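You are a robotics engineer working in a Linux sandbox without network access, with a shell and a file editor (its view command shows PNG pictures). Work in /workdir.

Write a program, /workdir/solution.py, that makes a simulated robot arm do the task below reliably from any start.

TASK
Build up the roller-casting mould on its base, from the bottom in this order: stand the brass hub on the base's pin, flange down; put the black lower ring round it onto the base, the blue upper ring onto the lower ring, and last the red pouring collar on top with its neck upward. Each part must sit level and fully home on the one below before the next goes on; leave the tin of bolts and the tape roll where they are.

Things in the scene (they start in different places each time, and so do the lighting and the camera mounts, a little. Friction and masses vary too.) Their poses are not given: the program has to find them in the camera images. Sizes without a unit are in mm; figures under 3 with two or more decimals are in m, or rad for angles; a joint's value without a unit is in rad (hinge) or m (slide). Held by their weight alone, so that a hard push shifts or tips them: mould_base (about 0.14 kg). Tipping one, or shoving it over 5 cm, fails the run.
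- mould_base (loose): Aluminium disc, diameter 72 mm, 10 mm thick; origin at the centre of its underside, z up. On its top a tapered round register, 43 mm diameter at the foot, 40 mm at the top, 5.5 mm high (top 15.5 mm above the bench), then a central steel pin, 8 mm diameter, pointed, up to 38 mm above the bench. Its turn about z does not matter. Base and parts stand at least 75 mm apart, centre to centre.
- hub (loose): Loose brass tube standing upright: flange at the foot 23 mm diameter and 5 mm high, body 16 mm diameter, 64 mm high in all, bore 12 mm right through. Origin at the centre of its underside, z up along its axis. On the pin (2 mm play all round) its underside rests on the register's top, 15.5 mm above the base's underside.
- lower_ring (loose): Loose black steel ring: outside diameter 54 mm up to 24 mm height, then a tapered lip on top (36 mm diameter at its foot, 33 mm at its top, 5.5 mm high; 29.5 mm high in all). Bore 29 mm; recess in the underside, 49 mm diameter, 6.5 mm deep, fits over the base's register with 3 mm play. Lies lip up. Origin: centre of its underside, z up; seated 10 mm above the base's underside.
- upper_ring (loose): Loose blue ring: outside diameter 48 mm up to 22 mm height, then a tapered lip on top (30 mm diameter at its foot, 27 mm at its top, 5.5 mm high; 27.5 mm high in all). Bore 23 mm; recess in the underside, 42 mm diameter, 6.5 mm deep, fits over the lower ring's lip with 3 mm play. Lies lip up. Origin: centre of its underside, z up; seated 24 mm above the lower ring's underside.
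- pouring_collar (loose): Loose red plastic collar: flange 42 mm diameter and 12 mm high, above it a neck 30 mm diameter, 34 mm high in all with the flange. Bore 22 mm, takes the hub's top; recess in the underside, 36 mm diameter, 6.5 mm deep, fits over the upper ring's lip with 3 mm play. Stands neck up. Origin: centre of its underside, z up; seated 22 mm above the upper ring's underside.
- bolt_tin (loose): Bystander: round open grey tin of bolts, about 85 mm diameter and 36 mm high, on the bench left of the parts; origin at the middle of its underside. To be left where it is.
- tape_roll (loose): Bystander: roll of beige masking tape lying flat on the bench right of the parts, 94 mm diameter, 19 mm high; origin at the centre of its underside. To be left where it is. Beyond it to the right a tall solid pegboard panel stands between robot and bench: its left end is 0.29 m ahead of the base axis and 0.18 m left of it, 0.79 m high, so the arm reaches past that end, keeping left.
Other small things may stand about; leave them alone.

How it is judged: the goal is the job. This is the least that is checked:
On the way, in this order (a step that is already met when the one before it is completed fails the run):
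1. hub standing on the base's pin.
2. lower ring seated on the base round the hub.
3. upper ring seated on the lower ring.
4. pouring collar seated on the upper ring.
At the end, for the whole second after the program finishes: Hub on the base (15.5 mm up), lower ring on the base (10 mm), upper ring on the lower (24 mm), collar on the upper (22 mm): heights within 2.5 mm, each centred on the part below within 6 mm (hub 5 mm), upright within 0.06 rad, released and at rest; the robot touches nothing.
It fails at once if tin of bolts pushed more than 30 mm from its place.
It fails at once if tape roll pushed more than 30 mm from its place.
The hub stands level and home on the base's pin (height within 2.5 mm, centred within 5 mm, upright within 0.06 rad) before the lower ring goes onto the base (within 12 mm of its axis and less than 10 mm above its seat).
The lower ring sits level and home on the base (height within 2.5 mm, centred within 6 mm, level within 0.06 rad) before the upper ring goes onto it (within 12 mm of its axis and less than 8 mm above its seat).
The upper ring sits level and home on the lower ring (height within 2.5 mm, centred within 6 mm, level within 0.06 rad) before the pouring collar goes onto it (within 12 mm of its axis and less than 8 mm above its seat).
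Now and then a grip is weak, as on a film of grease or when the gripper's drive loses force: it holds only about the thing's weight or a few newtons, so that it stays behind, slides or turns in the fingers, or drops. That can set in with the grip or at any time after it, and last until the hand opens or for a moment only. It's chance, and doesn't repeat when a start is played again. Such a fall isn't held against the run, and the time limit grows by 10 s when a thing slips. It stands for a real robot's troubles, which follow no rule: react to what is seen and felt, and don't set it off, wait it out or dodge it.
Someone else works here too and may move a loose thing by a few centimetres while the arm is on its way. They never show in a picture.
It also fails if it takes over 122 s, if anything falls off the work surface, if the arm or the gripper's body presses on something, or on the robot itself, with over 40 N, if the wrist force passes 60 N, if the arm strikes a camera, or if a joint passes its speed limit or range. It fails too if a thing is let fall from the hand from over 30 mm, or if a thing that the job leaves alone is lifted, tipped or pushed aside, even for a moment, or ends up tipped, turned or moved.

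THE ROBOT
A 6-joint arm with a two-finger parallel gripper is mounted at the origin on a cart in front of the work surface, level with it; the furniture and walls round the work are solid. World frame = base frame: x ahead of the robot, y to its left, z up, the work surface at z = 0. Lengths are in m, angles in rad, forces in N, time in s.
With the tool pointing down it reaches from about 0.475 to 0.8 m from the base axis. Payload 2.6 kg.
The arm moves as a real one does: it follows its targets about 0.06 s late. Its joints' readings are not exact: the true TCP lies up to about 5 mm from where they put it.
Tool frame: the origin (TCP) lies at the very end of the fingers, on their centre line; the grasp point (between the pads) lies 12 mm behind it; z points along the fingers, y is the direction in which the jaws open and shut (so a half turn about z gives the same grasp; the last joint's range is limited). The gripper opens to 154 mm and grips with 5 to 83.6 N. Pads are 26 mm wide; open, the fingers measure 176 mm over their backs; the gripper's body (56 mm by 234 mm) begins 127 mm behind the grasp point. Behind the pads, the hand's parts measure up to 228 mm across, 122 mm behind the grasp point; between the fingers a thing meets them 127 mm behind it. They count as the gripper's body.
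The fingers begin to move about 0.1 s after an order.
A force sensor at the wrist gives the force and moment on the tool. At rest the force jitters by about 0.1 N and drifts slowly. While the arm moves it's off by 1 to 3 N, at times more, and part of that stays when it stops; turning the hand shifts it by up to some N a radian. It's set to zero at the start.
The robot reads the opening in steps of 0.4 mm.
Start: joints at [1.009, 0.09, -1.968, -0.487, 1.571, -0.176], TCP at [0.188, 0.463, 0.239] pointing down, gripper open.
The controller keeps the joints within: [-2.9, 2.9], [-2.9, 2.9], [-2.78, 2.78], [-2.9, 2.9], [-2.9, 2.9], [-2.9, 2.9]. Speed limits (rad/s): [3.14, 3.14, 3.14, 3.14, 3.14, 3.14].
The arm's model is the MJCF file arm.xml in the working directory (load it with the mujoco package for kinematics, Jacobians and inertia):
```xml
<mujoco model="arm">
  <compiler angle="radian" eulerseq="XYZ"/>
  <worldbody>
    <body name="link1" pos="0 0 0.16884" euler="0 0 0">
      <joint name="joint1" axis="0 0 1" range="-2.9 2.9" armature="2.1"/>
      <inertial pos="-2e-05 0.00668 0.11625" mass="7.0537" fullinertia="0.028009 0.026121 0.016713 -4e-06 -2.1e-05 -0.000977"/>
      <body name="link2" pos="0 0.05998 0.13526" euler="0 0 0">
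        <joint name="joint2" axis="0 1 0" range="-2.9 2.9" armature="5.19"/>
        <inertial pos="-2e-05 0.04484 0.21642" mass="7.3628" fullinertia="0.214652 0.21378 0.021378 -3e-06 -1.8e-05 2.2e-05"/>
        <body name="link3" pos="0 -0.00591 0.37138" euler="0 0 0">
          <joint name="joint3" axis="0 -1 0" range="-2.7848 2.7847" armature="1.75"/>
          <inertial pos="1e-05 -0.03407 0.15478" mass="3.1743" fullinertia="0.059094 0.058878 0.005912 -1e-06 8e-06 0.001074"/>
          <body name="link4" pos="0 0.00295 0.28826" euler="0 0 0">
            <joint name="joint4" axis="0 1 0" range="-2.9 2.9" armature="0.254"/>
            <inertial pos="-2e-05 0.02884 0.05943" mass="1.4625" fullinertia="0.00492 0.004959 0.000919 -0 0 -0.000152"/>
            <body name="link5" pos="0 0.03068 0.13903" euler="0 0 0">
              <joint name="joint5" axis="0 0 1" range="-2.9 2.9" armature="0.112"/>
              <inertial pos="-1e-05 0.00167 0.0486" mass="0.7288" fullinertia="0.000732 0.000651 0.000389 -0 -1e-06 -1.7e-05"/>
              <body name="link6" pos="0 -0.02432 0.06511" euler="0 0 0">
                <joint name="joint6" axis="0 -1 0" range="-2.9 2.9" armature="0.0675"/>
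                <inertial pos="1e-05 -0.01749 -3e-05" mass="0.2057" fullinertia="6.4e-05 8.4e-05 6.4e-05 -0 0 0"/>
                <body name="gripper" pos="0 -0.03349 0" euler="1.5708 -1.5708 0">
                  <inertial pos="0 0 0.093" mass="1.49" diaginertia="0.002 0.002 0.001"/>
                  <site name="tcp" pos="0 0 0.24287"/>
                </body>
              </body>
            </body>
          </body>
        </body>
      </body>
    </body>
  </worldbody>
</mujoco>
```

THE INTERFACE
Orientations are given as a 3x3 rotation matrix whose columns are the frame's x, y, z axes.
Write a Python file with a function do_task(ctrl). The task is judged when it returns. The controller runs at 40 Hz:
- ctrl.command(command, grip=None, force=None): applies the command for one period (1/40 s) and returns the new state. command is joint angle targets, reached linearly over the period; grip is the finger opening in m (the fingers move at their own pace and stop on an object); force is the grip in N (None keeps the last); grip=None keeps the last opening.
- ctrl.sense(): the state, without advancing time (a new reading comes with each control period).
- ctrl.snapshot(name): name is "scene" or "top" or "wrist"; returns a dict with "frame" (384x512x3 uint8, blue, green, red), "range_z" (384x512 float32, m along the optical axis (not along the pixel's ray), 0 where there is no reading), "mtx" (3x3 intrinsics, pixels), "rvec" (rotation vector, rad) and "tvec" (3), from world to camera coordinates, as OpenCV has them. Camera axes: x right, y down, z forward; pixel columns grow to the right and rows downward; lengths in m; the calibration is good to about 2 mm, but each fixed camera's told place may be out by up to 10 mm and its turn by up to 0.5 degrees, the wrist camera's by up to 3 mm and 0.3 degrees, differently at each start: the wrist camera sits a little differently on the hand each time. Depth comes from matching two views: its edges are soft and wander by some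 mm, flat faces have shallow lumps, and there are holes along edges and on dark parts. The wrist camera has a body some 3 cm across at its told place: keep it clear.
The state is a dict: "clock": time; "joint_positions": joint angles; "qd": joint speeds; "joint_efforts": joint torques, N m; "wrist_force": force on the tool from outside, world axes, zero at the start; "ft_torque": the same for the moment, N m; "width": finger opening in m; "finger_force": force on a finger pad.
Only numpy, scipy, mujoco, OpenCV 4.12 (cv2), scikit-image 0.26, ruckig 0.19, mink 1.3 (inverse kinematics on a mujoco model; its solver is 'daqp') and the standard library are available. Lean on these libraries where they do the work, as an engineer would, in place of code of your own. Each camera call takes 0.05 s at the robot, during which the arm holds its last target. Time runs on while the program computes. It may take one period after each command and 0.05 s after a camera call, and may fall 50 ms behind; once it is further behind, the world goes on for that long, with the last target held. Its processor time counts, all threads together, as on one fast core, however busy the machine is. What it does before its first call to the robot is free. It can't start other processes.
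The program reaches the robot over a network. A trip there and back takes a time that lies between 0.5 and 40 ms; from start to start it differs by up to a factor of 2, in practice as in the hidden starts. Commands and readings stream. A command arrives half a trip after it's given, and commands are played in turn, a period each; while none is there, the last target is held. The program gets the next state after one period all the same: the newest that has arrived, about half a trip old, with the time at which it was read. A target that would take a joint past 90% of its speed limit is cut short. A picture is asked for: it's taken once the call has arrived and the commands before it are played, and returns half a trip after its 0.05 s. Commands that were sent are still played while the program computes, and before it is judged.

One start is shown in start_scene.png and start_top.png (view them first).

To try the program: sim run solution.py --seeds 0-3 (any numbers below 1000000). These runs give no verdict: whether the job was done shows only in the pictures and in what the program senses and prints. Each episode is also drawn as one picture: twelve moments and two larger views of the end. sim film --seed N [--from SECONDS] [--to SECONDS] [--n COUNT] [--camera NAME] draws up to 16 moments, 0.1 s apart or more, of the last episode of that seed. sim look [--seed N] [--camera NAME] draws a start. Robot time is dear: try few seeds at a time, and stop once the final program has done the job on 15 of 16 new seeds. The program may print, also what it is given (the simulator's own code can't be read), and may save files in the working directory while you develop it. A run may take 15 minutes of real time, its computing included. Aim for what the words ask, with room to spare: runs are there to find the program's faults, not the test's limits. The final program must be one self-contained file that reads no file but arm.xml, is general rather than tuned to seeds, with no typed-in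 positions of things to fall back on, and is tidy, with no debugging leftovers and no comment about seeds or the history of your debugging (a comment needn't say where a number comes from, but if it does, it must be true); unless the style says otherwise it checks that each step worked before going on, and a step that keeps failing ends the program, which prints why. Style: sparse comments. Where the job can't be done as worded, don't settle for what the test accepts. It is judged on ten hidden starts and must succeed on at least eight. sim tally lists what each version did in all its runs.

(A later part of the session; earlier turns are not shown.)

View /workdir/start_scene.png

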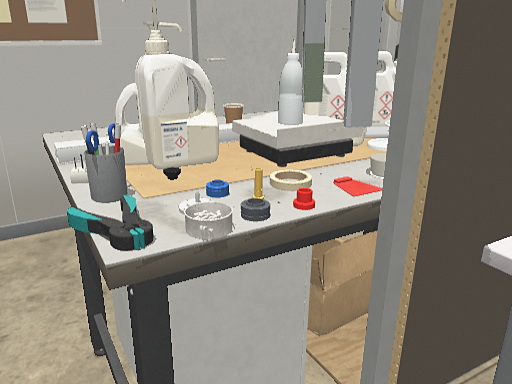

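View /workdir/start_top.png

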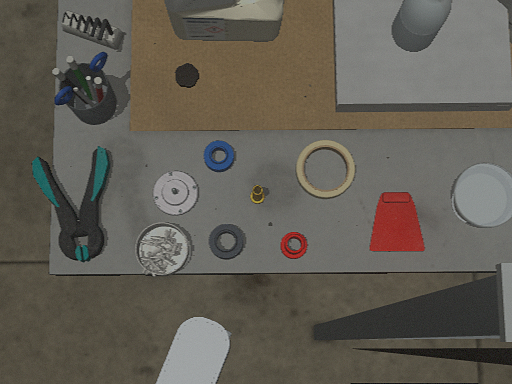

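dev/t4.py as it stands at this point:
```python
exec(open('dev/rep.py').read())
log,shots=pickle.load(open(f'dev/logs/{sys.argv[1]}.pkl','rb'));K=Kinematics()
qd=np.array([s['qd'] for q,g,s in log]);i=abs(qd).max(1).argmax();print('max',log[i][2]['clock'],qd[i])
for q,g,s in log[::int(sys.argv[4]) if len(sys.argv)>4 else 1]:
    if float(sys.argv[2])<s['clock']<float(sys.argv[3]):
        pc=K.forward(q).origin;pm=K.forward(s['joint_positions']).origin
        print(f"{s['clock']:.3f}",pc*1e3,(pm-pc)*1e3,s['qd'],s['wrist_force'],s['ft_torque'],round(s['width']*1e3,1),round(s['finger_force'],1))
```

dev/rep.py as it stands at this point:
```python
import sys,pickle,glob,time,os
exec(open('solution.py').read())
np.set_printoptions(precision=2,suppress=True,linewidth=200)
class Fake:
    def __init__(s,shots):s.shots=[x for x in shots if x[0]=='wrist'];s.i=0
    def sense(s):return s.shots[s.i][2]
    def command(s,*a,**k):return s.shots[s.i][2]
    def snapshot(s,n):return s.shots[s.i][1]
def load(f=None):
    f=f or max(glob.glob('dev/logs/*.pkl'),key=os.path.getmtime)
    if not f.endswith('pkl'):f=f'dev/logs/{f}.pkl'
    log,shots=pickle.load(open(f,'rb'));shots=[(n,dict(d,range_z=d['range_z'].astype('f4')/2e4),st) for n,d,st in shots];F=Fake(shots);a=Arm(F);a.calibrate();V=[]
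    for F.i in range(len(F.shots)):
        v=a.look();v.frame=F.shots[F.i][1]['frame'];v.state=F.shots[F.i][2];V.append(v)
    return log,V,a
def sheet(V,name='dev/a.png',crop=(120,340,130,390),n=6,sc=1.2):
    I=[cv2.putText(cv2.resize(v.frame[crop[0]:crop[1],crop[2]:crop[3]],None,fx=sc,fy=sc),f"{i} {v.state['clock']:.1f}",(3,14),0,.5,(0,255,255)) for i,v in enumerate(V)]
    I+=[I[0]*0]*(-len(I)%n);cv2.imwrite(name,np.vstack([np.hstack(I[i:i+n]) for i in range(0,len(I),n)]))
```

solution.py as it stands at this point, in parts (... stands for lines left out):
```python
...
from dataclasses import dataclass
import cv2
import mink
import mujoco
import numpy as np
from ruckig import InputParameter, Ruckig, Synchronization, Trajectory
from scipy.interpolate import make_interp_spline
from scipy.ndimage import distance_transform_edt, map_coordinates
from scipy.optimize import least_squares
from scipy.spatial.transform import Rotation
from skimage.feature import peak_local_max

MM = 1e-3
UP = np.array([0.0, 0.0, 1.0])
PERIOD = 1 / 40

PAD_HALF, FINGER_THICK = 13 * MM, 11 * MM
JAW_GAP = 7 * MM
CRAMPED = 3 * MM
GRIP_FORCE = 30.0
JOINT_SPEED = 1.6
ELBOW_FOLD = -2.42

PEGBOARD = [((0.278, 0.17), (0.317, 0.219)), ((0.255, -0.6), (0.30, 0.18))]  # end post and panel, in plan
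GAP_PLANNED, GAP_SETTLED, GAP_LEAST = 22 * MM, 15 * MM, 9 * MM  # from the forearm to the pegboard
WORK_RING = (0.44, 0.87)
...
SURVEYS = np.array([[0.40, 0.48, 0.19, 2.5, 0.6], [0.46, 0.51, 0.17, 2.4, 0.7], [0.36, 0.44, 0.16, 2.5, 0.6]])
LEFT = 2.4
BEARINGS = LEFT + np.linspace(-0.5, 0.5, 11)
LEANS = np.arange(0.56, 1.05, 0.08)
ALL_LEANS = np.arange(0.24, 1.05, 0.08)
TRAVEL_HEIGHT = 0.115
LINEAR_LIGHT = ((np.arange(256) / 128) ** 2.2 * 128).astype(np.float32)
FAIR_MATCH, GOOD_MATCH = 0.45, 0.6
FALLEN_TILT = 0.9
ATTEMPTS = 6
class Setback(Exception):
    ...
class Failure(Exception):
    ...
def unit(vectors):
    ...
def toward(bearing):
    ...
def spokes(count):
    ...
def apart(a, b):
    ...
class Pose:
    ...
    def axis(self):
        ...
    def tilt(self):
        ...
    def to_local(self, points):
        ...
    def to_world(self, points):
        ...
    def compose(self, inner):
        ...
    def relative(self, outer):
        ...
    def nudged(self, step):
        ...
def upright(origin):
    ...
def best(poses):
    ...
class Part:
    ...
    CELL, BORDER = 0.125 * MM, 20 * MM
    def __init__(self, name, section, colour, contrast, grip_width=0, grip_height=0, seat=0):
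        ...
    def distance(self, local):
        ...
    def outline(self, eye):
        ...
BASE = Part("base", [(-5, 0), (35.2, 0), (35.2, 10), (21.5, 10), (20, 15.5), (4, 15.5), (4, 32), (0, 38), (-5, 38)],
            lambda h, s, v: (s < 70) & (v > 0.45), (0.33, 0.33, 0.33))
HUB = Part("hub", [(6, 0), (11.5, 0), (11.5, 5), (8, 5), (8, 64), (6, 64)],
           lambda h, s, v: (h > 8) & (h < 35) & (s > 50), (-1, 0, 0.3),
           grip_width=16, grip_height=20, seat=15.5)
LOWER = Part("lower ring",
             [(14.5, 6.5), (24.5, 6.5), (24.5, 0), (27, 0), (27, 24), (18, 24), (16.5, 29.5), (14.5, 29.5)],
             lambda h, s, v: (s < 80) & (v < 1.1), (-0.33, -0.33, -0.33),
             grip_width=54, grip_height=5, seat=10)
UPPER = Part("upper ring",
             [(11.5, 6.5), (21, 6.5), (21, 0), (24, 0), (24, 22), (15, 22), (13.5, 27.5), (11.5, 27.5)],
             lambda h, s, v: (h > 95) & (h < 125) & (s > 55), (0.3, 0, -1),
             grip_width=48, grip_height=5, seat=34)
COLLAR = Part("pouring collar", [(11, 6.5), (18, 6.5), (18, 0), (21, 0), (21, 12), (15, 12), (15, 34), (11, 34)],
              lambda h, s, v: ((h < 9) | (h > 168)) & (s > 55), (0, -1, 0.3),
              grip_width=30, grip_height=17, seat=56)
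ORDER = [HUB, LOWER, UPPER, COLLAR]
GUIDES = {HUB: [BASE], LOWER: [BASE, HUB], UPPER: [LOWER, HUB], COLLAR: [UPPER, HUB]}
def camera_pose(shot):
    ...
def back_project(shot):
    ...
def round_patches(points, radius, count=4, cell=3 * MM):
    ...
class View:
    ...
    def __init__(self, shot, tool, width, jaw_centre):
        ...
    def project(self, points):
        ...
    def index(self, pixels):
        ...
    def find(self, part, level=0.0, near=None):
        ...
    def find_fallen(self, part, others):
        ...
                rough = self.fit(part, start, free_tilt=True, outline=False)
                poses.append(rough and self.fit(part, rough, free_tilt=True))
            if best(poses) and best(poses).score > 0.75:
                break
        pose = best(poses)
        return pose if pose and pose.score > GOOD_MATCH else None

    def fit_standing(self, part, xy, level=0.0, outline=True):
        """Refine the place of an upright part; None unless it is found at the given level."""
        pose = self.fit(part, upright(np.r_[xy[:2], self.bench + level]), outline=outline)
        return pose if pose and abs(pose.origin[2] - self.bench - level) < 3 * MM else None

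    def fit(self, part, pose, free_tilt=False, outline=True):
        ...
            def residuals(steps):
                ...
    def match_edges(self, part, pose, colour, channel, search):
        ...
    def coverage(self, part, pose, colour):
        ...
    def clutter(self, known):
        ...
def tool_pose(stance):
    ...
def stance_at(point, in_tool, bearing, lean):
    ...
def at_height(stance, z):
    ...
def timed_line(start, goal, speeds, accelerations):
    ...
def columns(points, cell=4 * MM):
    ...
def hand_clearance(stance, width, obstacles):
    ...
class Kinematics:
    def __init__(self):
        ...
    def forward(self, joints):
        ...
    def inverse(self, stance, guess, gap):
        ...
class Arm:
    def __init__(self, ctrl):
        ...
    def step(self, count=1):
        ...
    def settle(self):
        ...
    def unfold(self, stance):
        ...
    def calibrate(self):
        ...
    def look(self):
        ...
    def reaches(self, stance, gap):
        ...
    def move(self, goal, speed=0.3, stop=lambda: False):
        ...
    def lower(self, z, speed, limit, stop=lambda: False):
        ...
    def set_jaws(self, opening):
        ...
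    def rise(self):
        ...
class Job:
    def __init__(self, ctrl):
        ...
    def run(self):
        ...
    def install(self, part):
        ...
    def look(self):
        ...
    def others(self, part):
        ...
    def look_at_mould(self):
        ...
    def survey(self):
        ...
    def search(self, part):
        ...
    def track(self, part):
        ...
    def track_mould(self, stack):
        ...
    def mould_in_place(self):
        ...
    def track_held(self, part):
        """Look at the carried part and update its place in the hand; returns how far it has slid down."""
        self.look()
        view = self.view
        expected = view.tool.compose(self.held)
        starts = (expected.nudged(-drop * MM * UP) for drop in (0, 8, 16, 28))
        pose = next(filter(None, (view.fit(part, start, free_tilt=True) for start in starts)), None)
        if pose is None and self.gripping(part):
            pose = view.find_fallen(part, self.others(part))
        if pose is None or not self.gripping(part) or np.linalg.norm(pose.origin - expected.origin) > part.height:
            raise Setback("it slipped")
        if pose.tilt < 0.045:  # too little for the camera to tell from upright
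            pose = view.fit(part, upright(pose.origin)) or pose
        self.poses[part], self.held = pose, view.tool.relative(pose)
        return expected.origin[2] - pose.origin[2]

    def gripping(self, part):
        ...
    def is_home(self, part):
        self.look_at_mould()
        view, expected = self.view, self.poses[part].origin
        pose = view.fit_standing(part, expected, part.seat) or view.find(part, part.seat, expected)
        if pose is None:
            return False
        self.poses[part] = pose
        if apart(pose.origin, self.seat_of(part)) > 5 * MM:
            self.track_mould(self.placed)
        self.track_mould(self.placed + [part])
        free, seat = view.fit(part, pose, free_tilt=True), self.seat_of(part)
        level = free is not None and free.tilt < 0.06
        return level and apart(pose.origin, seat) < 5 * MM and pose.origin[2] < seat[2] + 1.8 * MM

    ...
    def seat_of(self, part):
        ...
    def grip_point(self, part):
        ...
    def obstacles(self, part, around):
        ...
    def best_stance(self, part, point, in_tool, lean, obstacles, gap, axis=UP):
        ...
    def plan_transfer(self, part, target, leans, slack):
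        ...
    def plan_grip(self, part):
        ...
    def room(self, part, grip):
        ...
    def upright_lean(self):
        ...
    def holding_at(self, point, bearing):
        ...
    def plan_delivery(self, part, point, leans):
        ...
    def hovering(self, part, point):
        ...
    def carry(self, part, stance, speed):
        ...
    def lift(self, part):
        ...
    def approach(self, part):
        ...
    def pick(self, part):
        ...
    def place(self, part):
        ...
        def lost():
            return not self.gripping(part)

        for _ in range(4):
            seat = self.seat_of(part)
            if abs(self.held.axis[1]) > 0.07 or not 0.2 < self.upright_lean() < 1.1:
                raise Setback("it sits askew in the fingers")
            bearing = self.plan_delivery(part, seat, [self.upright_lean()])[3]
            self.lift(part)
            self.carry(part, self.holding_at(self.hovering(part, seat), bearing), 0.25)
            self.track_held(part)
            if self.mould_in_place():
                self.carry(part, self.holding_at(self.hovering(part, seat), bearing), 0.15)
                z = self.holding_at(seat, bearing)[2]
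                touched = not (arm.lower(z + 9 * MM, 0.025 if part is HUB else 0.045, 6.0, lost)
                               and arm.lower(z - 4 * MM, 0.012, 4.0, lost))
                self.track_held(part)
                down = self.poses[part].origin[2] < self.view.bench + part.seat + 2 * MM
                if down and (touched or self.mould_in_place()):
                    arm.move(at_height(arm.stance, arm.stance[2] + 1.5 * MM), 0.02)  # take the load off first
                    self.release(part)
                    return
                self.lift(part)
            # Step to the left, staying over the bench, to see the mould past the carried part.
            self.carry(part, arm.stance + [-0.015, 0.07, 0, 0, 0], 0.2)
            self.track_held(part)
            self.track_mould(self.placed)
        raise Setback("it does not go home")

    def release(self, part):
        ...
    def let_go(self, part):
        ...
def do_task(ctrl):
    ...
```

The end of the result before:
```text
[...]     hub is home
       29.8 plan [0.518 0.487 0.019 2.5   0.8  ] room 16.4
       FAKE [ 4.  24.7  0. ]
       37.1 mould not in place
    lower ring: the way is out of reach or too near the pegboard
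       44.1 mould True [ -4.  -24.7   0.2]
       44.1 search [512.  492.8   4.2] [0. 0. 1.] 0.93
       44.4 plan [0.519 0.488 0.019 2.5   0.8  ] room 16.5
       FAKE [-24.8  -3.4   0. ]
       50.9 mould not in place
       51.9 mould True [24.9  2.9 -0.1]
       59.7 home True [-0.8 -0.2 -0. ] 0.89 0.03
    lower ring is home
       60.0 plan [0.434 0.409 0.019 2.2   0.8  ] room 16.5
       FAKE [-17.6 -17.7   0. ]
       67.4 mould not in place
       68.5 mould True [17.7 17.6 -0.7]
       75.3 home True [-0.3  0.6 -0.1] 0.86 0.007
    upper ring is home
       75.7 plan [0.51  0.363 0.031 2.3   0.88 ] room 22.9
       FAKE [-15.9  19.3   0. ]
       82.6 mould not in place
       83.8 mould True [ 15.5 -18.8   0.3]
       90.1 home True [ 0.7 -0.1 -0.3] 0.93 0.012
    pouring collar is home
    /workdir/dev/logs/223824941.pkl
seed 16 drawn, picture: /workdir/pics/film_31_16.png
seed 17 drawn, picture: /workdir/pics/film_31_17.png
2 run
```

```bash
cd /workdir; cat > dev/t9.py <<'E'
exec(open('dev/rep.py').read())
import collections
R=collections.defaultdict(list)
for f in ['223777811','223824941','221917649','222039019','222203166','222338241','221475879']:
    log,V,a=load(f);b=V[2].find(BASE).origin
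    for v in V[3:]:
        w=v.state['width']
        for P in ORDER:
            if v.state['finger_force']>5 and abs(w-P.grip_width)<.003:
                lean=np.arccos(-v.tool.rot[2,2]);o=v.tool.to_world(np.array([-PAD_HALF,a.jaw_centre,0]))-P.grip_height*UP
                o=v.fit(P,upright(o));k='held'
            elif abs(w-.11)<.004:o=v.fit_standing(P,b,P.seat);k='seat'
            else:continue
            if o is None:continue
            x=v.fit(P,o,True);y=v.fit(P,o,True,False)
            R[P.name,k].append((x.tilt if x else np.nan,y.tilt if y else np.nan))
for k,r in sorted(R.items()):
    r=np.array(r);print(k,len(r),'both mean/max %.3f %.3f  depth %.3f %.3f'%(np.nanmean(r[:,0]),np.nanmax(r[:,0]),np.nanmean(r[:,1]),np.nanmax(r[:,1])))
E
python dev/t9.py
```

```text
('hub', 'held') 25 both mean/max 0.013 0.025  depth 0.008 0.017
('hub', 'seat') 24 both mean/max 0.024 0.123  depth 0.028 0.069
('lower ring', 'held') 27 both mean/max 0.014 0.053  depth 0.010 0.053
('lower ring', 'seat') 19 both mean/max 0.056 0.178  depth 0.054 0.210
('pouring collar', 'held') 33 both mean/max 0.008 0.013  depth 0.009 0.028
('pouring collar', 'seat') 7 both mean/max 0.017 0.023  depth 0.011 0.016
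('upper ring', 'held') 25 both mean/max 0.008 0.022  depth 0.010 0.020
('upper ring', 'seat') 14 both mean/max 0.026 0.064  depth 0.018 0.040
```

```bash
cd /workdir; cat > dev/t9.py <<'E'
exec(open('dev/rep.py').read())
for f in sorted(glob.glob('dev/logs/*.pkl')):
    log,V,a=load(f);b=V[2].find(BASE).origin;out=[]
    for v in V[3:]:
        w=v.state['width']
        if abs(w-.11)<.004 and apart(v.tool.origin,b)<.05:
            for P in ORDER[::-1]:
                o=v.fit_standing(P,b,P.seat)
                if o:
                    x=v.fit(P,o,True);y=v.fit(P,o,True,False);out.append(f'{P.name[:3]} {x.tilt:.3f}/{y.tilt:.3f}');break
        if f.endswith('223777811.pkl') and abs(w-.054)<.003 and v.state['finger_force']>5:
            o=v.fit(LOWER,upright(v.tool.to_world(np.array([-PAD_HALF,a.jaw_centre,0]))-.005*UP),True)
            print('   held',round(v.state['clock'],1),w,v.tool.relative(o).axis.round(3).tolist(),np.arccos(-v.tool.rot[2,2]).round(3),((o.origin-b)*1e3))
    print(f[-13:],out)
E
python dev/t9.py
```

```text
221422820.pkl ['hub 0.013/0.012']
221475879.pkl ['hub 0.014/0.010', 'low 0.034/0.010', 'upp 0.008/0.005', 'pou 0.019/0.011']
221475943.pkl ['hub 0.018/0.008', 'low 0.026/0.014', 'upp 0.006/0.005', 'pou 0.021/0.007']
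221486239.pkl ['hub 0.011/0.019', 'low 0.040/0.008', 'upp 0.010/0.015', 'pou 0.007/0.003']
221917649.pkl ['hub 0.021/0.021', 'low 0.042/0.009', 'upp 0.010/0.009', 'pou 0.019/0.011']
222039019.pkl ['hub 0.017/0.011', 'low 0.014/0.001', 'upp 0.009/0.016', 'pou 0.018/0.015']
222203166.pkl ['hub 0.017/0.015', 'low 0.023/0.014', 'upp 0.017/0.019', 'pou 0.022/0.011']
222338241.pkl ['hub 0.018/0.008', 'low 0.036/0.002', 'upp 0.019/0.010', 'pou 0.023/0.016']
222468083.pkl ['hub 0.011/0.018']
222583418.pkl ['hub 0.020/0.007']
222708825.pkl ['hub 0.013/0.013', 'low 0.022/0.002', 'upp 0.016/0.013', 'pou 0.018/0.014']
222904521.pkl ['hub 0.011/0.001', 'low 0.029/0.007', 'upp 0.010/0.005']
223097157.pkl ['hub 0.020/0.009', 'low 0.037/0.002', 'upp 0.005/0.019', 'pou 0.028/0.014']
223341093.pkl ['hub 0.012/0.008', 'low 0.025/0.001', 'upp 0.014/0.011']
223559565.pkl ['hub 0.011/0.017', 'low 0.024/0.013']
   held 24.6 0.053802 [0.735, -0.003, -0.678] 0.879 [-80.38 -51.48  10.98]
   held 26.6 0.053802 [0.769, 0.003, -0.639] 0.829 [-16.53  18.82  94.83]
   held 27.6 0.053802 [0.771, 0.002, -0.637] 0.827 [-29.43  87.67  93.43]
   held 28.8 0.053802 [0.77, 0.003, -0.638] 0.879 [-0.78  2.78 94.79]
   held 32.8 0.053802 [0.775, 0.001, -0.632] 0.881 [1.22 2.03 9.55]
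223777811.pkl ['hub 0.016/0.023', 'low 0.043/0.012', 'upp 0.009/0.011', 'pou 0.005/0.003']
223824941.pkl ['hub 0.016/0.011', 'low 0.032/0.002', 'upp 0.007/0.004', 'pou 0.012/0.006']
```

```bash
cd /workdir; python - <<'E'
s=open('solution.py').read()
def sub(a,b):
    global s
    assert s.count(a)==1,a
    s=s.replace(a,b)
sub('''    def fit_standing(''','''    def is_level(self, part, pose, tolerance):
        """Judged on depth alone, as shadows skew the outline."""
        pose = self.fit(part, pose, free_tilt=True, outline=False)
        return pose is not None and pose.tilt < tolerance

    def fit_standing(''')
sub("        if pose.tilt < 0.045:  # too little for the camera to tell from upright\n","        if view.is_level(part, pose, 0.035):\n")
sub('''        free, seat = view.fit(part, pose, free_tilt=True), self.seat_of(part)
        level = free is not None and free.tilt < 0.06
        return level and apart(pose.origin, seat) < 5 * MM and pose.origin[2] < seat[2] + 1.8 * MM
''','''        off = pose.origin - self.seat_of(part)
        return view.is_level(part, pose, 0.05) and np.hypot(off[0], off[1]) < 5 * MM and off[2] < 1.8 * MM
''')
sub('''            # Step to the left, staying over the bench, to see the mould past the carried part.
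            self.carry(part, arm.stance + [-0.015, 0.07, 0, 0, 0], 0.2)
            self.track_held(part)
            self.track_mould(self.placed)
        raise Setback("it does not go home")
''','''            self.look_past(part)
        raise Setback("it does not go home")

    def look_past(self, part):
        """Step aside to see the mould past the carried part: along the bench if possible, else inward."""
        for bearing in (1.8, LEFT, 3.0):
            stance = self.arm.stance + np.r_[0.07 * toward(bearing), 0, 0]
            if self.arm.reaches(stance, GAP_SETTLED):
                self.carry(part, stance, 0.2)
                break
        self.track_held(part)
        self.track_mould(self.placed)
''')
open('solution.py','w').write(s)
E
awk 'length>120{print FILENAME": "FNR}' solution.py; python -m pyflakes solution.py 2>&1 | head; sed -n '/^class Job/,$p' solution.py
```

```text
class Job:
    def __init__(self, ctrl):
        self.arm = Arm(ctrl)
        self.view = None
        self.poses = {}
        self.placed = []
        self.held = None  # the carried part's pose in the tool frame
        self.spare_spot = None  # where it last stood on the bench
        top = back_project(ctrl.snapshot("top")).reshape(-1, 3)
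        beyond_arm = top[:, 0] > PEGBOARD[0][1][0] + 0.05
        self.clutter = top[beyond_arm & (top[:, 2] > 0.075) & (top[:, 2] < 0.5)]

    def run(self):
        self.arm.unfold(SURVEYS[0])
        self.arm.calibrate()
        self.survey()
        self.look_at_mould()
        self.track_mould(self.placed)
        for part in ORDER:
            self.install(part)
            self.placed.append(part)
            print(f"{part.name} is home")

    def install(self, part):
        self.spare_spot = self.poses[part].origin
        for attempt in range(ATTEMPTS):
            try:
                if attempt:
                    self.search(part)
                    if apart(self.poses[part].origin, self.poses[BASE].origin) < 10 * MM and self.is_home(part):
                        return
                self.pick(part)
                self.place(part)
                if self.is_home(part):
                    return
                raise Setback("it is not home")
            except Setback as trouble:
                print(f"{part.name}: {trouble}")
                self.let_go(part)
        raise Failure(f"gave up on the {part.name} after {ATTEMPTS} tries")

    # Looking

    def look(self):
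        self.view = self.arm.look()

    def others(self, part):
        return {other: pose for other, pose in self.poses.items() if other is not part}

    def look_at_mould(self):
        self.arm.rise()
        self.arm.opening = 0.11
        for aside in (0.02, 0.04, 0.07, 0.10):
            stance = at_height(np.r_[self.poses[BASE].origin + aside * toward(LEFT), LEFT, 0.8], TRAVEL_HEIGHT)
            if self.arm.reaches(stance, GAP_PLANNED):
                break
        self.arm.move(stance)
        self.look()

    def survey(self):
        for stance in SURVEYS:
            self.arm.move(stance)
            self.look()
            self.poses = {part: self.poses.get(part) or self.view.find(part) for part in [BASE] + ORDER}
            if all(self.poses.values()):
                self.clutter = np.vstack([self.clutter, self.view.clutter(self.poses)])
                return
        raise Failure("could not find the " + ", ".join(part.name for part, pose in self.poses.items() if not pose))

    def search(self, part):
        """Find a part again, first from where the hand is, then from further up."""
        self.arm.set_jaws(0.13)
        for stance in [self.arm.stance, *SURVEYS]:
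            self.arm.move(stance)
            self.look()
            self.track_mould(self.placed)
            pose = (self.view.find(part) or self.view.find(part, part.seat, self.poses[BASE].origin)
                    or self.view.find_fallen(part, self.others(part)))
            if pose:
                self.poses[part] = pose
                if pose.tilt < FALLEN_TILT:
                    return
        fallen = self.poses[part].tilt >= FALLEN_TILT
        raise Failure(f"the {part.name} " + ("has fallen over" if fallen else "is not to be seen"))

    def track(self, part):
        """Update the pose of a part that waits to be picked; returns how far it has moved."""
        view, old = self.view, self.poses[part]
        if old.tilt == 0 and old.origin[2] < view.bench + 5 * MM:
            new = view.fit_standing(part, old.origin)
        else:
            new = view.fit(part, old, free_tilt=True)
        if new is None or new.score < GOOD_MATCH:
            new = best([new, view.find(part, near=old.origin)])
        if new is None:
            raise Setback("lost sight of it")
        self.poses[part] = new
        return np.linalg.norm(new.origin - old.origin)

    def track_mould(self, stack):
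        """Update the base and the parts on it, led by the highest in sight; False if none is."""
        view = self.view
        for lead in reversed([BASE] + stack):
            old = self.poses[lead].origin
            found = view.fit_standing(lead, old, lead.seat)
            if found is None or (found.score < GOOD_MATCH and apart(found.origin, old) > 3 * MM):
                found = view.find(lead, lead.seat, old)
            if found:
                break
        else:
            return False
        for part in [BASE] + stack:
            expected = self.poses[part].origin + found.origin - old
            pose = found if part is lead else view.fit_standing(part, expected, part.seat)
            trusted = pose and pose.score > GOOD_MATCH and apart(pose.origin, expected) < 5 * MM
            self.poses[part] = pose if trusted else upright(expected)
        return True

    def mould_in_place(self):
        """A rough check that works with the mould half hidden by the hand."""
        for part in [BASE] + [ring for ring in self.placed if ring is not HUB]:
            known = self.poses[part].origin
            pose = self.view.fit_standing(part, known, part.seat, outline=False)
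            if pose and pose.score > GOOD_MATCH and apart(pose.origin, known) < 6 * MM:
                return True
        return False

    def track_held(self, part):
        """Look at the carried part and update its place in the hand; returns how far it has slid down."""
        self.look()
        view = self.view
        expected = view.tool.compose(self.held)
        starts = (expected.nudged(-drop * MM * UP) for drop in (0, 8, 16, 28))
        pose = next(filter(None, (view.fit(part, start, free_tilt=True) for start in starts)), None)
        if pose is None and self.gripping(part):
            pose = view.find_fallen(part, self.others(part))
        if pose is None or not self.gripping(part) or np.linalg.norm(pose.origin - expected.origin) > part.height:
            raise Setback("it slipped")
        if view.is_level(part, pose, 0.035):
            pose = view.fit(part, upright(pose.origin)) or pose
        self.poses[part], self.held = pose, view.tool.relative(pose)
        return expected.origin[2] - pose.origin[2]

    def gripping(self, part):
        return abs(self.arm.state["width"] - part.grip_width) < 3 * MM

    def is_home(self, part):
        self.look_at_mould()
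        view, expected = self.view, self.poses[part].origin
        pose = view.fit_standing(part, expected, part.seat) or view.find(part, part.seat, expected)
        if pose is None:
            return False
        self.poses[part] = pose
        if apart(pose.origin, self.seat_of(part)) > 5 * MM:
            self.track_mould(self.placed)
        self.track_mould(self.placed + [part])
        off = pose.origin - self.seat_of(part)
        return view.is_level(part, pose, 0.05) and np.hypot(off[0], off[1]) < 5 * MM and off[2] < 1.8 * MM

    # Planning

    def seat_of(self, part):
        """Where the part belongs: between the axes of the hub and of the part below, as both have play."""
        centre = np.mean([self.poses[guide].origin for guide in GUIDES[part]], axis=0)
        return np.r_[centre[:2], self.view.bench + part.seat]

    def grip_point(self, part):
        """Where the pads' lowest corners go."""
        pose = self.poses[part]
        middle = pose.origin + pose.axis * (part.grip_height + 10 * MM)
        return np.r_[middle[:2], pose.origin[2] + part.grip_height]

    def obstacles(self, part, around):
        parts = [pose.to_world(other.skin) for other, pose in self.others(part).items()]
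        points = np.vstack([self.clutter, self.view.clutter(self.poses), *parts])
        return columns(points[apart(points, around) < 0.25])

    def best_stance(self, part, point, in_tool, lean, obstacles, gap, axis=UP):
        """(merit, stance) that brings in_tool to point with the most room; the stance is None if none is in reach."""
        options = []
        for bearing in BEARINGS:
            stance = stance_at(point, in_tool, bearing, lean)
            room = min(hand_clearance(stance, part.grip_width, obstacles), 15 * MM)
            askew = abs(tool_pose(stance).rot[:, 1] @ axis)
            options.append((room - (3 * abs(bearing - LEFT) + 5 * lean + 20 * askew) * MM, stance))
        options.sort(key=lambda option: -option[0])
        return next((option for option in options if self.arm.reaches(option[1], gap)), (-np.inf, None))

    def plan_transfer(self, part, target, leans, slack):
        """(merit, grip stance). The lean has to suit the target too, as the part may only tilt by slack."""
        corner = np.array([-PAD_HALF, self.arm.jaw_centre, 0.0])
        here, there = self.grip_point(part), target + part.grip_height * UP
        around_here, around_there = self.obstacles(part, here), self.obstacles(part, there)
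        options = [(-np.inf, None)]
        for lean in leans:
            merit, stance = self.best_stance(part, here, corner, lean, around_here, GAP_PLANNED, self.poses[part].axis)
            if stance is not None:
                merit_there = self.best_stance(part, there, corner, lean + slack, around_there, GAP_PLANNED)[0]
                options.append((min(merit, merit_there) + 0.1 * merit, stance))
        return max(options, key=lambda option: option[0])

    def plan_grip(self, part):
        """The stance to grip in: for the seat or, out of a tight corner, for the spare spot."""
        merit, grip = self.plan_transfer(part, self.seat_of(part), LEANS, 0.0)
        if (grip is None or self.room(part, grip) < CRAMPED) and apart(self.poses[part].origin, self.spare_spot) > 0.03:
            detour_merit, detour = self.plan_transfer(part, self.spare_spot, ALL_LEANS, 0.24)
            if detour_merit > merit + CRAMPED:
                grip = detour
        if grip is None:
            raise Setback("it or its seat is out of reach")
        return grip

    def room(self, part, grip):
        return hand_clearance(grip, part.grip_width, self.obstacles(part, grip))

    def upright_lean(self):
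        """The lean at which the carried part is upright."""
        return np.arctan2(self.held.axis[0], -self.held.axis[2])

    def holding_at(self, point, bearing):
        return stance_at(point, self.held.origin, bearing, self.upright_lean())

    def plan_delivery(self, part, point, leans):
        """The stance that brings the carried part to point, at the first of the leans that is in reach."""
        obstacles = self.obstacles(part, point)
        for lean in leans:
            stance = self.best_stance(part, point, self.held.origin, lean, obstacles, GAP_SETTLED)[1]
            if stance is not None:
                return stance
        raise Setback("its place is out of reach with this grip")

    def hovering(self, part, point):
        """The place above point at which the carried part clears the mould."""
        mould_top = BASE.height if part is HUB else HUB.seat + HUB.height
        droop = part.radius * np.sin(self.poses[part].tilt)
        return np.r_[point[:2], self.view.bench + mould_top + droop + 14 * MM]

    # Handling

    def carry(self, part, stance, speed):
        if not self.arm.move(stance, speed, lambda: not self.gripping(part)):
            raise Setback("it slipped")

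    def lift(self, part):
        underside = tool_pose(self.arm.stance).to_world(self.held.origin)
        short = self.hovering(part, underside)[2] - underside[2]
        if short > 2 * MM:
            self.carry(part, at_height(self.arm.stance, self.arm.stance[2] + short), 0.15)

    def approach(self, part):
        """Bring the open jaws just above the part, following it if it is moved; returns the stance to grip in."""
        arm = self.arm
        for _ in range(4):
            arm.rise()
            arm.opening = part.grip_width + 0.05
            grip, planned = self.plan_grip(part), self.grip_point(part)
            above = part.height - part.grip_height + 12 * MM
            arm.move(at_height(grip, max(TRAVEL_HEIGHT, grip[2] + above)))
            self.look()
            if self.track(part) > 4 * MM:
                continue
            arm.opening = part.grip_width + 2 * JAW_GAP
            arm.move(grip + np.r_[self.grip_point(part) - planned + above * UP, 0, 0], 0.15)
            self.look()
            if self.track(part) < 4 * MM:
                return grip + np.r_[self.grip_point(part) - planned, 0, 0]
        raise Setback("it does not stay put")

    def pick(self, part):
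        arm = self.arm
        grip = self.approach(part)
        speed, limit = 0.05, 7.0
        if self.room(part, grip) < CRAMPED:
            arm.set_jaws(part.grip_width + JAW_GAP)
            speed, limit = 0.02, 4.0
        elif self.poses[part].origin[2] < self.view.bench + 2 * MM and grip[4] >= LEANS[0]:
            self.spare_spot = self.poses[part].origin
        arm.move(at_height(grip, arm.stance[2]))
        if not arm.lower(grip[2], speed, limit):
            arm.rise()
            raise Setback("the fingers met something")
        self.look()
        if self.track(part) > 5 * MM:
            arm.rise()
            raise Setback("it was moved")
        arm.set_jaws(0.0)
        if not self.gripping(part):
            raise Setback("the grip missed")
        self.held = tool_pose(grip).relative(self.poses[part])
        self.held.origin[1] = arm.jaw_centre
        self.carry(part, at_height(grip, grip[2] + 12 * MM), 0.1)
        if self.track_held(part) > 4 * MM:
            raise Setback("it slides in the fingers")

    def place(self, part):
        arm = self.arm

        def lost():
            return not self.gripping(part)

        for _ in range(4):
            seat = self.seat_of(part)
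            if abs(self.held.axis[1]) > 0.07 or not 0.2 < self.upright_lean() < 1.1:
                raise Setback("it sits askew in the fingers")
            bearing = self.plan_delivery(part, seat, [self.upright_lean()])[3]
            self.lift(part)
            self.carry(part, self.holding_at(self.hovering(part, seat), bearing), 0.25)
            self.track_held(part)
            if self.mould_in_place():
                self.carry(part, self.holding_at(self.hovering(part, seat), bearing), 0.15)
                z = self.holding_at(seat, bearing)[2]
                touched = not (arm.lower(z + 9 * MM, 0.025 if part is HUB else 0.045, 6.0, lost)
                               and arm.lower(z - 4 * MM, 0.012, 4.0, lost))
                self.track_held(part)
                down = self.poses[part].origin[2] < self.view.bench + part.seat + 2 * MM
                if down and (touched or self.mould_in_place()):
                    arm.move(at_height(arm.stance, arm.stance[2] + 1.5 * MM), 0.02)  # take the load off first
                    self.release(part)
                    return
                self.lift(part)
            self.look_past(part)
        raise Setback("it does not go home")

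    def look_past(self, part):
        """Step aside to see the mould past the carried part: along the bench if possible, else inward."""
        for bearing in (1.8, LEFT, 3.0):
            stance = self.arm.stance + np.r_[0.07 * toward(bearing), 0, 0]
            if self.arm.reaches(stance, GAP_SETTLED):
                self.carry(part, stance, 0.2)
                break
        self.track_held(part)
        self.track_mould(self.placed)

    def release(self, part):
        self.arm.set_jaws(max(part.grip_width, self.arm.state["width"]) + 2 * JAW_GAP)
        self.held = None

    def let_go(self, part):
        """Empty the hand without dropping anything, and get clear."""
        arm, spot = self.arm, self.spare_spot
        try:
            if self.held and self.gripping(part):
                if apart(tool_pose(arm.stance).to_world(self.held.origin), spot) > 10 * MM:
                    self.lift(part)
                    leans = sorted(ALL_LEANS, key=lambda lean: abs(lean - self.upright_lean()))
                    self.carry(part, at_height(self.plan_delivery(part, spot, leans), arm.stance[2]), 0.2)
                arm.lower(self.view.bench + PAD_HALF * np.sin(arm.stance[4]) + 2 * MM, 0.035, 4.0)
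        except Setback as trouble:
            if self.gripping(part):
                raise Failure(f"cannot put the {part.name} down: {trouble}") from trouble
        self.release(part)
        arm.rise()


def do_task(ctrl):
    try:
        Job(ctrl).run()
    except (Setback, Failure) as trouble:
        print(f"stopped: {trouble}")
```

```bash
cd /workdir; python - <<'E'
s=open('solution.py').read()
def sub(a,b):
    global s
    assert s.count(a)==1,a
    s=s.replace(a,b)
sub("led by the highest in sight; False if none is.","led by the highest that is in sight.")
sub('''        else:
            return False
        for part in [BASE] + stack:''','''        else:
            return
        for part in [BASE] + stack:''')
sub('''else upright(expected)
        return True
''','''else upright(expected)
''')
sub('''            arm.rise()
            raise Setback("the fingers met''','''            raise Setback("the fingers met''')
sub('''            arm.rise()
            raise Setback("it was moved")''','''            raise Setback("it was moved")''')
sub('self.arm.set_jaws(max(part.grip_width, self.arm.state["width"]) + 2 * JAW_GAP)','self.arm.set_jaws(part.grip_width + 2 * JAW_GAP)')
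sub('''        self.release(part)
        arm.rise()
''','''        if arm.opening == 0:
            self.release(part)
        arm.rise()
''')
sub('''        self.arm.set_jaws(0.13)
''','''        self.arm.set_jaws(WIDE_OPEN)
''')
sub("        self.arm.opening = 0.11\n","        self.arm.opening = WIDE_OPEN\n")
sub("CRAMPED = 3 * MM\n","WIDE_OPEN = 110 * MM\nCRAMPED = 3 * MM\n")
open('solution.py','w').write(s)
E
sim run solution.py --seeds 200-203
```

```text
seed 200: ran (58.92 s, 2.92 s of it while the program computed)
  peaks (forces smoothed over 0.04 s; joint_speed as a share of its limit): {'wrist_N': 5.99, 'joint_speed': 0.5}
  printed:
    hub is home
    lower ring is home
    upper ring is home
    pouring collar is home
seed 201: ran (58.28 s, 2.51 s of it while the program computed)
  peaks (forces smoothed over 0.04 s; joint_speed as a share of its limit): {'wrist_N': 6.16, 'joint_speed': 0.5}
  printed:
    hub is home
    lower ring is home
    upper ring is home
    pouring collar is home
seed 202: ran (58.94 s, 2.3 s of it while the program computed)
  peaks (forces smoothed over 0.04 s; joint_speed as a share of its limit): {'wrist_N': 6.02, 'joint_speed': 0.5}
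  printed:
    hub is home
    lower ring is home
    upper ring is home
    pouring collar is home
seed 203: ran (60.82 s, 2.69 s of it while the program computed)
  peaks (forces smoothed over 0.04 s; joint_speed as a share of its limit): {'wrist_N': 6.21, 'joint_speed': 0.51}; upsets: ['hub was moved 23 mm at 3.7 s']
  printed:
    hub is home
    lower ring is home
    upper ring is home
    pouring collar is home
seed 200 drawn, picture: /workdir/pics/film_35_200.png
seed 201 drawn, picture: /workdir/pics/film_35_201.png
seed 202 drawn, picture: /workdir/pics/film_35_202.png
seed 203 drawn, picture: /workdir/pics/film_35_203.png
4 run
```

View /workdir/pics/film_35_203.png

```bash
cd /workdir; sim run solution.py --seeds 204-207; sim run solution.py --seeds 208-211
```

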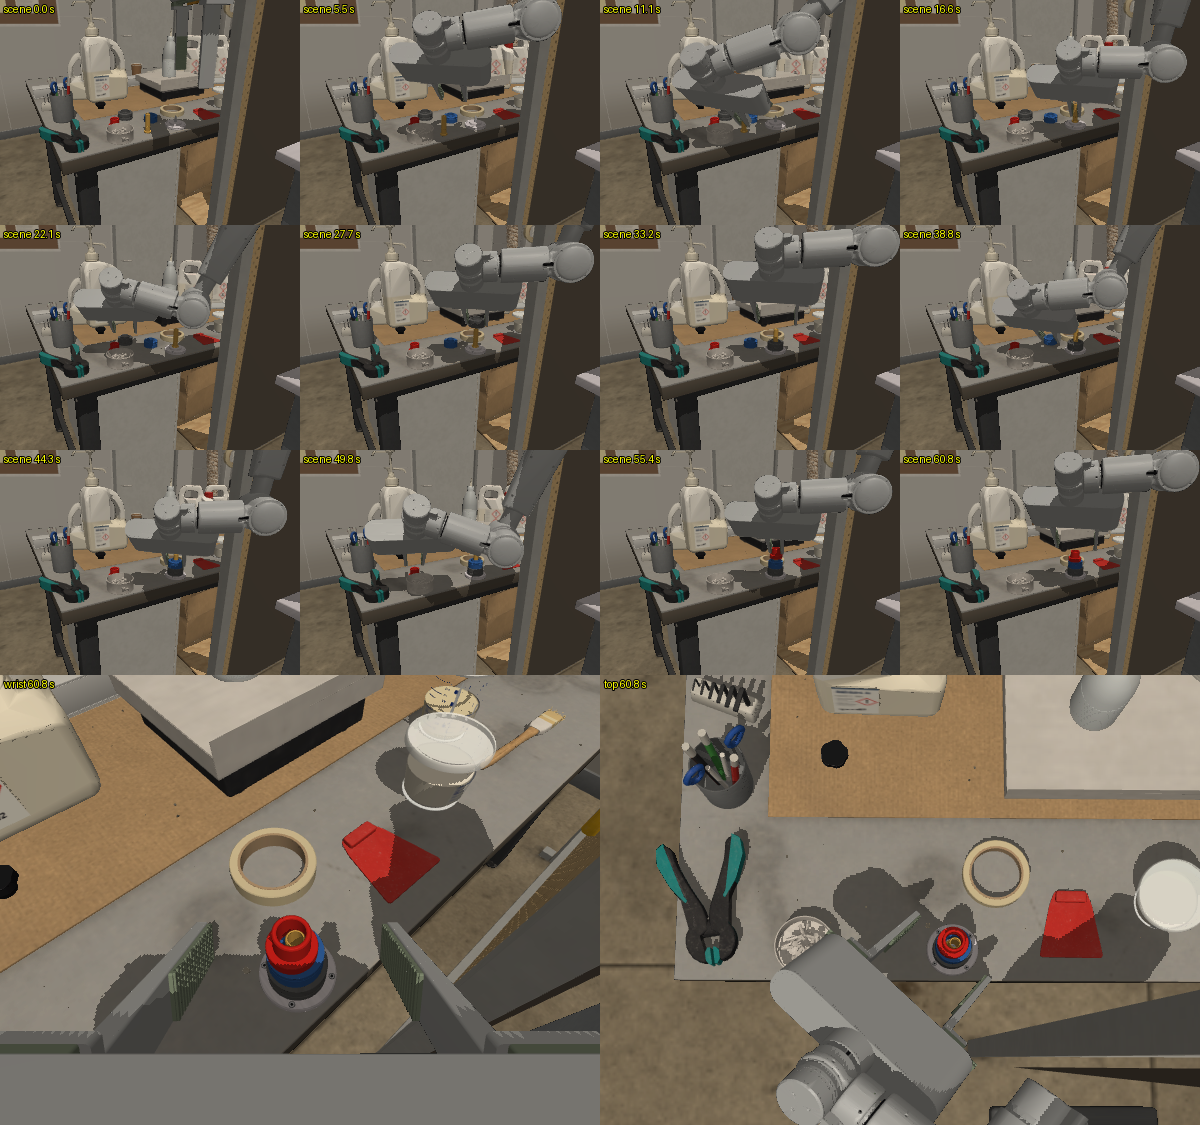

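```text
seed 204: ran (66.74 s, 3.3 s of it while the program computed)
  peaks (forces smoothed over 0.04 s; joint_speed as a share of its limit): {'wrist_N': 5.75, 'joint_speed': 0.51}
  printed:
    hub is home
    lower ring is home
    upper ring: it slides in the fingers
    upper ring is home
    pouring collar is home
seed 205: ran (66.48 s, 3.85 s of it while the program computed)
  peaks (forces smoothed over 0.04 s; joint_speed as a share of its limit): {'wrist_N': 6.36, 'joint_speed': 0.51}; upsets: ['hub was moved 21 mm at 4.9 s']
  printed:
    hub is home
    lower ring is home
    upper ring is home
    pouring collar is home
seed 206: ran (61.86 s, 3.62 s of it while the program computed)
  peaks (forces smoothed over 0.04 s; joint_speed as a share of its limit): {'wrist_N': 5.47, 'joint_speed': 0.5}; upsets: ['hub was moved 22 mm at 4.5 s']
  printed:
    hub is home
    lower ring is home
    upper ring is home
    pouring collar is home
seed 207: ran (59.08 s, 3.47 s of it while the program computed)
  peaks (forces smoothed over 0.04 s; joint_speed as a share of its limit): {'wrist_N': 6.94, 'joint_speed': 0.5}; upsets: ['hub was moved 16 mm at 2.1 s']
  printed:
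    hub is home
    lower ring is home
    upper ring is home
    pouring collar is home
seed 204 drawn, picture: /workdir/pics/film_39_204.png
seed 205 drawn, picture: /workdir/pics/film_39_205.png
seed 206 drawn, picture: /workdir/pics/film_39_206.png
seed 207 drawn, picture: /workdir/pics/film_39_207.png
4 run
seed 208: ran (60.77 s, 2.42 s of it while the program computed)
  peaks (forces smoothed over 0.04 s; joint_speed as a share of its limit): {'wrist_N': 6.82, 'joint_speed': 0.51}
  printed:
    hub is home
    lower ring is home
    upper ring is home
    pouring collar is home
seed 209: ran (58.81 s, 2.48 s of it while the program computed)
  peaks (forces smoothed over 0.04 s; joint_speed as a share of its limit): {'wrist_N': 6.31, 'joint_speed': 0.5}
  printed:
    hub is home
    lower ring is home
    upper ring is home
    pouring collar is home
seed 210: ran (59.66 s, 2.3 s of it while the program computed)
  peaks (forces smoothed over 0.04 s; joint_speed as a share of its limit): {'wrist_N': 6.72, 'joint_speed': 0.5}; upsets: ['hub was moved 23 mm at 3.8 s']
  printed:
    hub is home
    lower ring is home
    upper ring is home
    pouring collar is home
seed 211: ran (60.13 s, 2.9 s of it while the program computed)
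  peaks (forces smoothed over 0.04 s; joint_speed as a share of its limit): {'wrist_N': 5.63, 'joint_speed': 0.5}; upsets: ['hub was moved 22 mm at 3.6 s']
  printed:
    hub is home
    lower ring is home
    upper ring is home
    pouring collar is home
seed 208 drawn, picture: /workdir/pics/film_43_208.png
seed 209 drawn, picture: /workdir/pics/film_43_209.png
seed 210 drawn, picture: /workdir/pics/film_43_210.png
seed 211 drawn, picture: /workdir/pics/film_43_211.png
4 run
```

```bash
cd /workdir; sim run solution.py --seeds 212-215; python - <<'E'
import cv2,glob,numpy as np
I=[]
for s in range(200,216):
    im=cv2.imread(glob.glob(f'pics/film_*_{s}.png')[0])
    a=cv2.resize(im[885:1035,225:365],None,fx=2,fy=2,interpolation=cv2.INTER_CUBIC)
    b=np.vstack([cv2.resize(im[y+85:y+160,x+95:x+205],(220,150),interpolation=cv2.INTER_CUBIC) for x,y in((0,0),(900,450))])
    I.append(cv2.putText(np.hstack([a,b]),str(s),(4,20),0,.7,(0,255,255),2))
cv2.imwrite('dev/a.png',np.vstack([np.hstack(I[i:i+4]) for i in range(0,16,4)]))
exec(open('solution.py').read())
K=Kinematics();q0=K.inverse(SURVEYS[0],np.array([1.009,.09,-1.968,-.487,1.571,1.4]),0);R=[]
for p in[(.42,.31),(.43,.42),(.5,.37),(.57,.43),(.6,.44),(.51,.5)]:
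  for b in BEARINGS:
    for l in LEANS:
        q=K.inverse(np.r_[p,.014,b,l],q0,GAP_SETTLED)
        if q is not None and q[2]>ELBOW_FOLD:R.append(K.config.data.geom_xpos[3].copy())
R=np.array(R);print('lowest wrist housing',R[R[:,2].argmin()],'lowest near bench',R[R[:,0]>.31][:,2].min(),'lowest near cart',R[(R[:,0]<.25)&(R[:,1]<.25)][:,2].min())
E
sim tally solution.py
```

View /workdir/dev/a.png

```text
seed 212: ran (59.43 s, 2.18 s of it while the program computed)
  peaks (forces smoothed over 0.04 s; joint_speed as a share of its limit): {'wrist_N': 6.64, 'joint_speed': 0.5}
  printed:
    hub is home
    lower ring is home
    upper ring is home
    pouring collar is home
seed 213: ran (60.84 s, 2.62 s of it while the program computed)
  peaks (forces smoothed over 0.04 s; joint_speed as a share of its limit): {'wrist_N': 6.14, 'joint_speed': 0.51}
  printed:
    hub is home
    lower ring is home
    upper ring is home
    pouring collar is home
seed 214: ran (59.0 s, 2.26 s of it while the program computed)
  peaks (forces smoothed over 0.04 s; joint_speed as a share of its limit): {'wrist_N': 5.83, 'joint_speed': 0.5}; upsets: ['hub was moved 24 mm at 1.2 s']
  printed:
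    hub is home
    lower ring is home
    upper ring is home
    pouring collar is home
seed 215: ran (62.2 s, 2.18 s of it while the program computed)
  peaks (forces smoothed over 0.04 s; joint_speed as a share of its limit): {'wrist_N': 7.44, 'joint_speed': 0.51}; upsets: ['hub was moved 25 mm at 1.9 s']
  printed:
    hub is home
    lower ring is home
    upper ring is home
    pouring collar is home
seed 212 drawn, picture: /workdir/pics/film_47_212.png
seed 213 drawn, picture: /workdir/pics/film_47_213.png
seed 214 drawn, picture: /workdir/pics/film_47_214.png
seed 215 drawn, picture: /workdir/pics/film_47_215.png
4 run
lowest wrist housing [0.30184085 0.33040735 0.03608276] lowest near bench 0.09700137935514341 lowest near cart 0.05367168673912198
versions 1-5: 7 runs
version 6, dev/try1.py: 3 runs, on seeds 1-3; peak wrist force 5 N, highest fall 0 mm, largest shift of a thing to be left alone 0 mm
version 7, dev/try1.py: 4 runs, on seeds 3-6; peak wrist force 6 N, highest fall 0 mm, largest shift of a thing to be left alone 0 mm
version 8, dev/try2.py: 4 runs, on seeds 7-10; peak wrist force 6 N, highest fall 0 mm, largest shift of a thing to be left alone 0 mm
version 9, dev/try2.py: 4 runs, on seeds 106,111,124,132; peak wrist force 7 N, highest fall 0 mm, largest shift of a thing to be left alone 0 mm
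version 10, dev/drop1.py: 1 runs, on seeds 12; peak wrist force 5 N, highest fall 54 mm, largest shift of a thing to be left alone 0 mm
version 11, dev/drop1.py: 2 runs, on seeds 12-13; peak wrist force 11 N, highest fall 43 mm, largest shift of a thing to be left alone 12 mm
version 12, dev/drop1.py: 1 runs, on seeds 12; peak wrist force 6 N, highest fall 9 mm, largest shift of a thing to be left alone 0 mm
version 13, dev/drop2.py: 1 runs, on seeds 14; peak wrist force 6 N, highest fall 54 mm, largest shift of a thing to be left alone 0 mm
version 14, dev/drop1.py: 1 runs, on seeds 12; peak wrist force 6 N, highest fall 15 mm, largest shift of a thing to be left alone 0 mm
version 15, dev/drop2.py: 1 runs, on seeds 15; peak wrist force 8 N, highest fall 48 mm, largest shift of a thing to be left alone 0 mm
version 16, dev/shift1.py: 2 runs, on seeds 16-17; peak wrist force 6 N, highest fall 0 mm, largest shift of a thing to be left alone 0 mm
version 17, solution.py as it stands: 16 runs, on seeds 200-215; peak wrist force 7 N, highest fall 0 mm, largest shift of a thing to be left alone 0 mm
```

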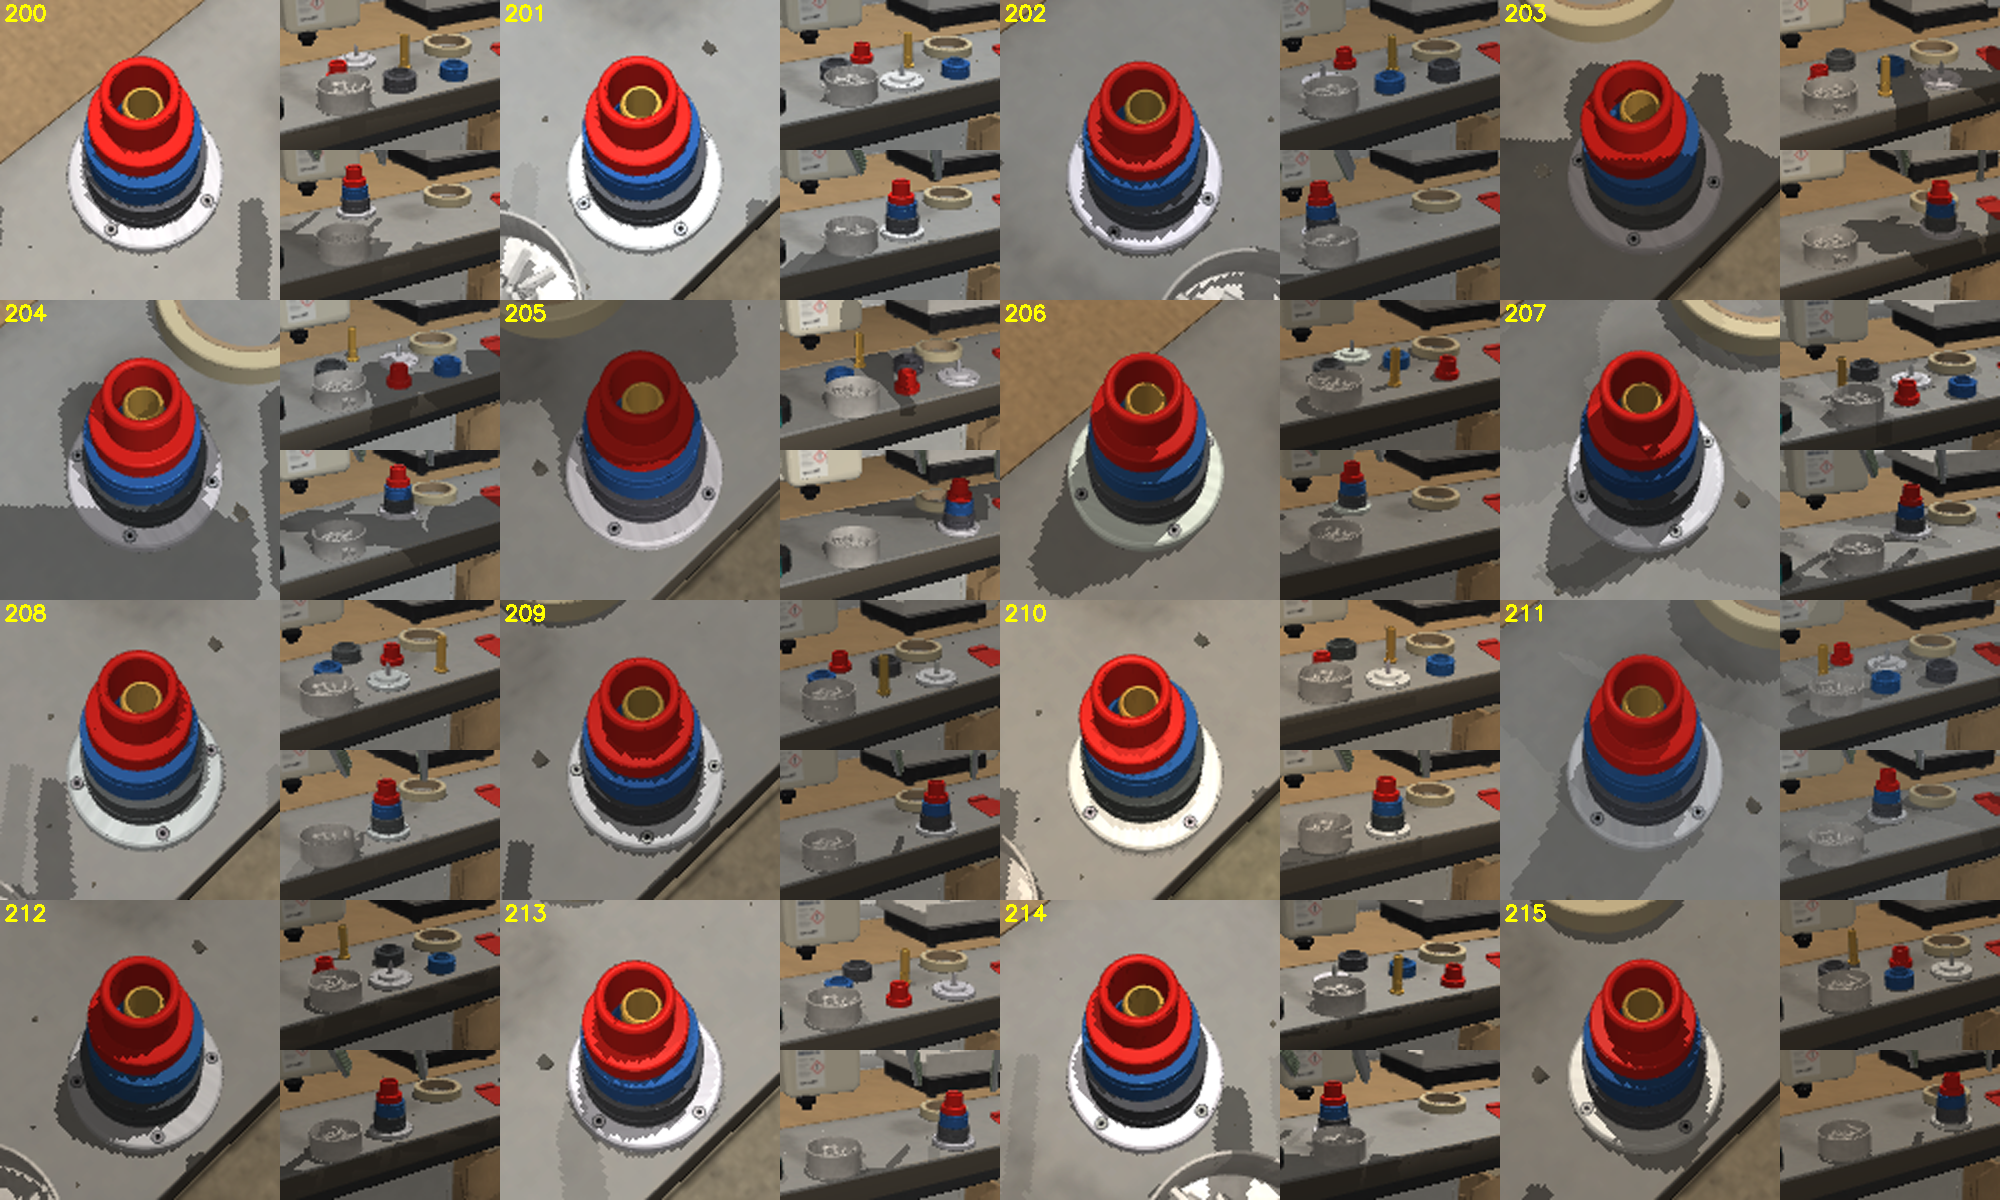

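```bash
cd /workdir; rm -rf dev/logs dev/looks dev/*.pkl dev/*.png dev/__pycache__ __pycache__; grep -n -i "seed\|debug\|pickle\|open(" solution.py; grep -n "print(" solution.py; wc -l solution.py; sim tally solution.py | tail -1
```

```text
560:            print(f"{part.name} is home")
576:                print(f"{part.name}: {trouble}")
895:        print(f"stopped: {trouble}")
895 solution.py
version 17, solution.py as it stands: 16 runs, on seeds 200-215; peak wrist force 7 N, highest fall 0 mm, largest shift of a thing to be left alone 0 mm
```

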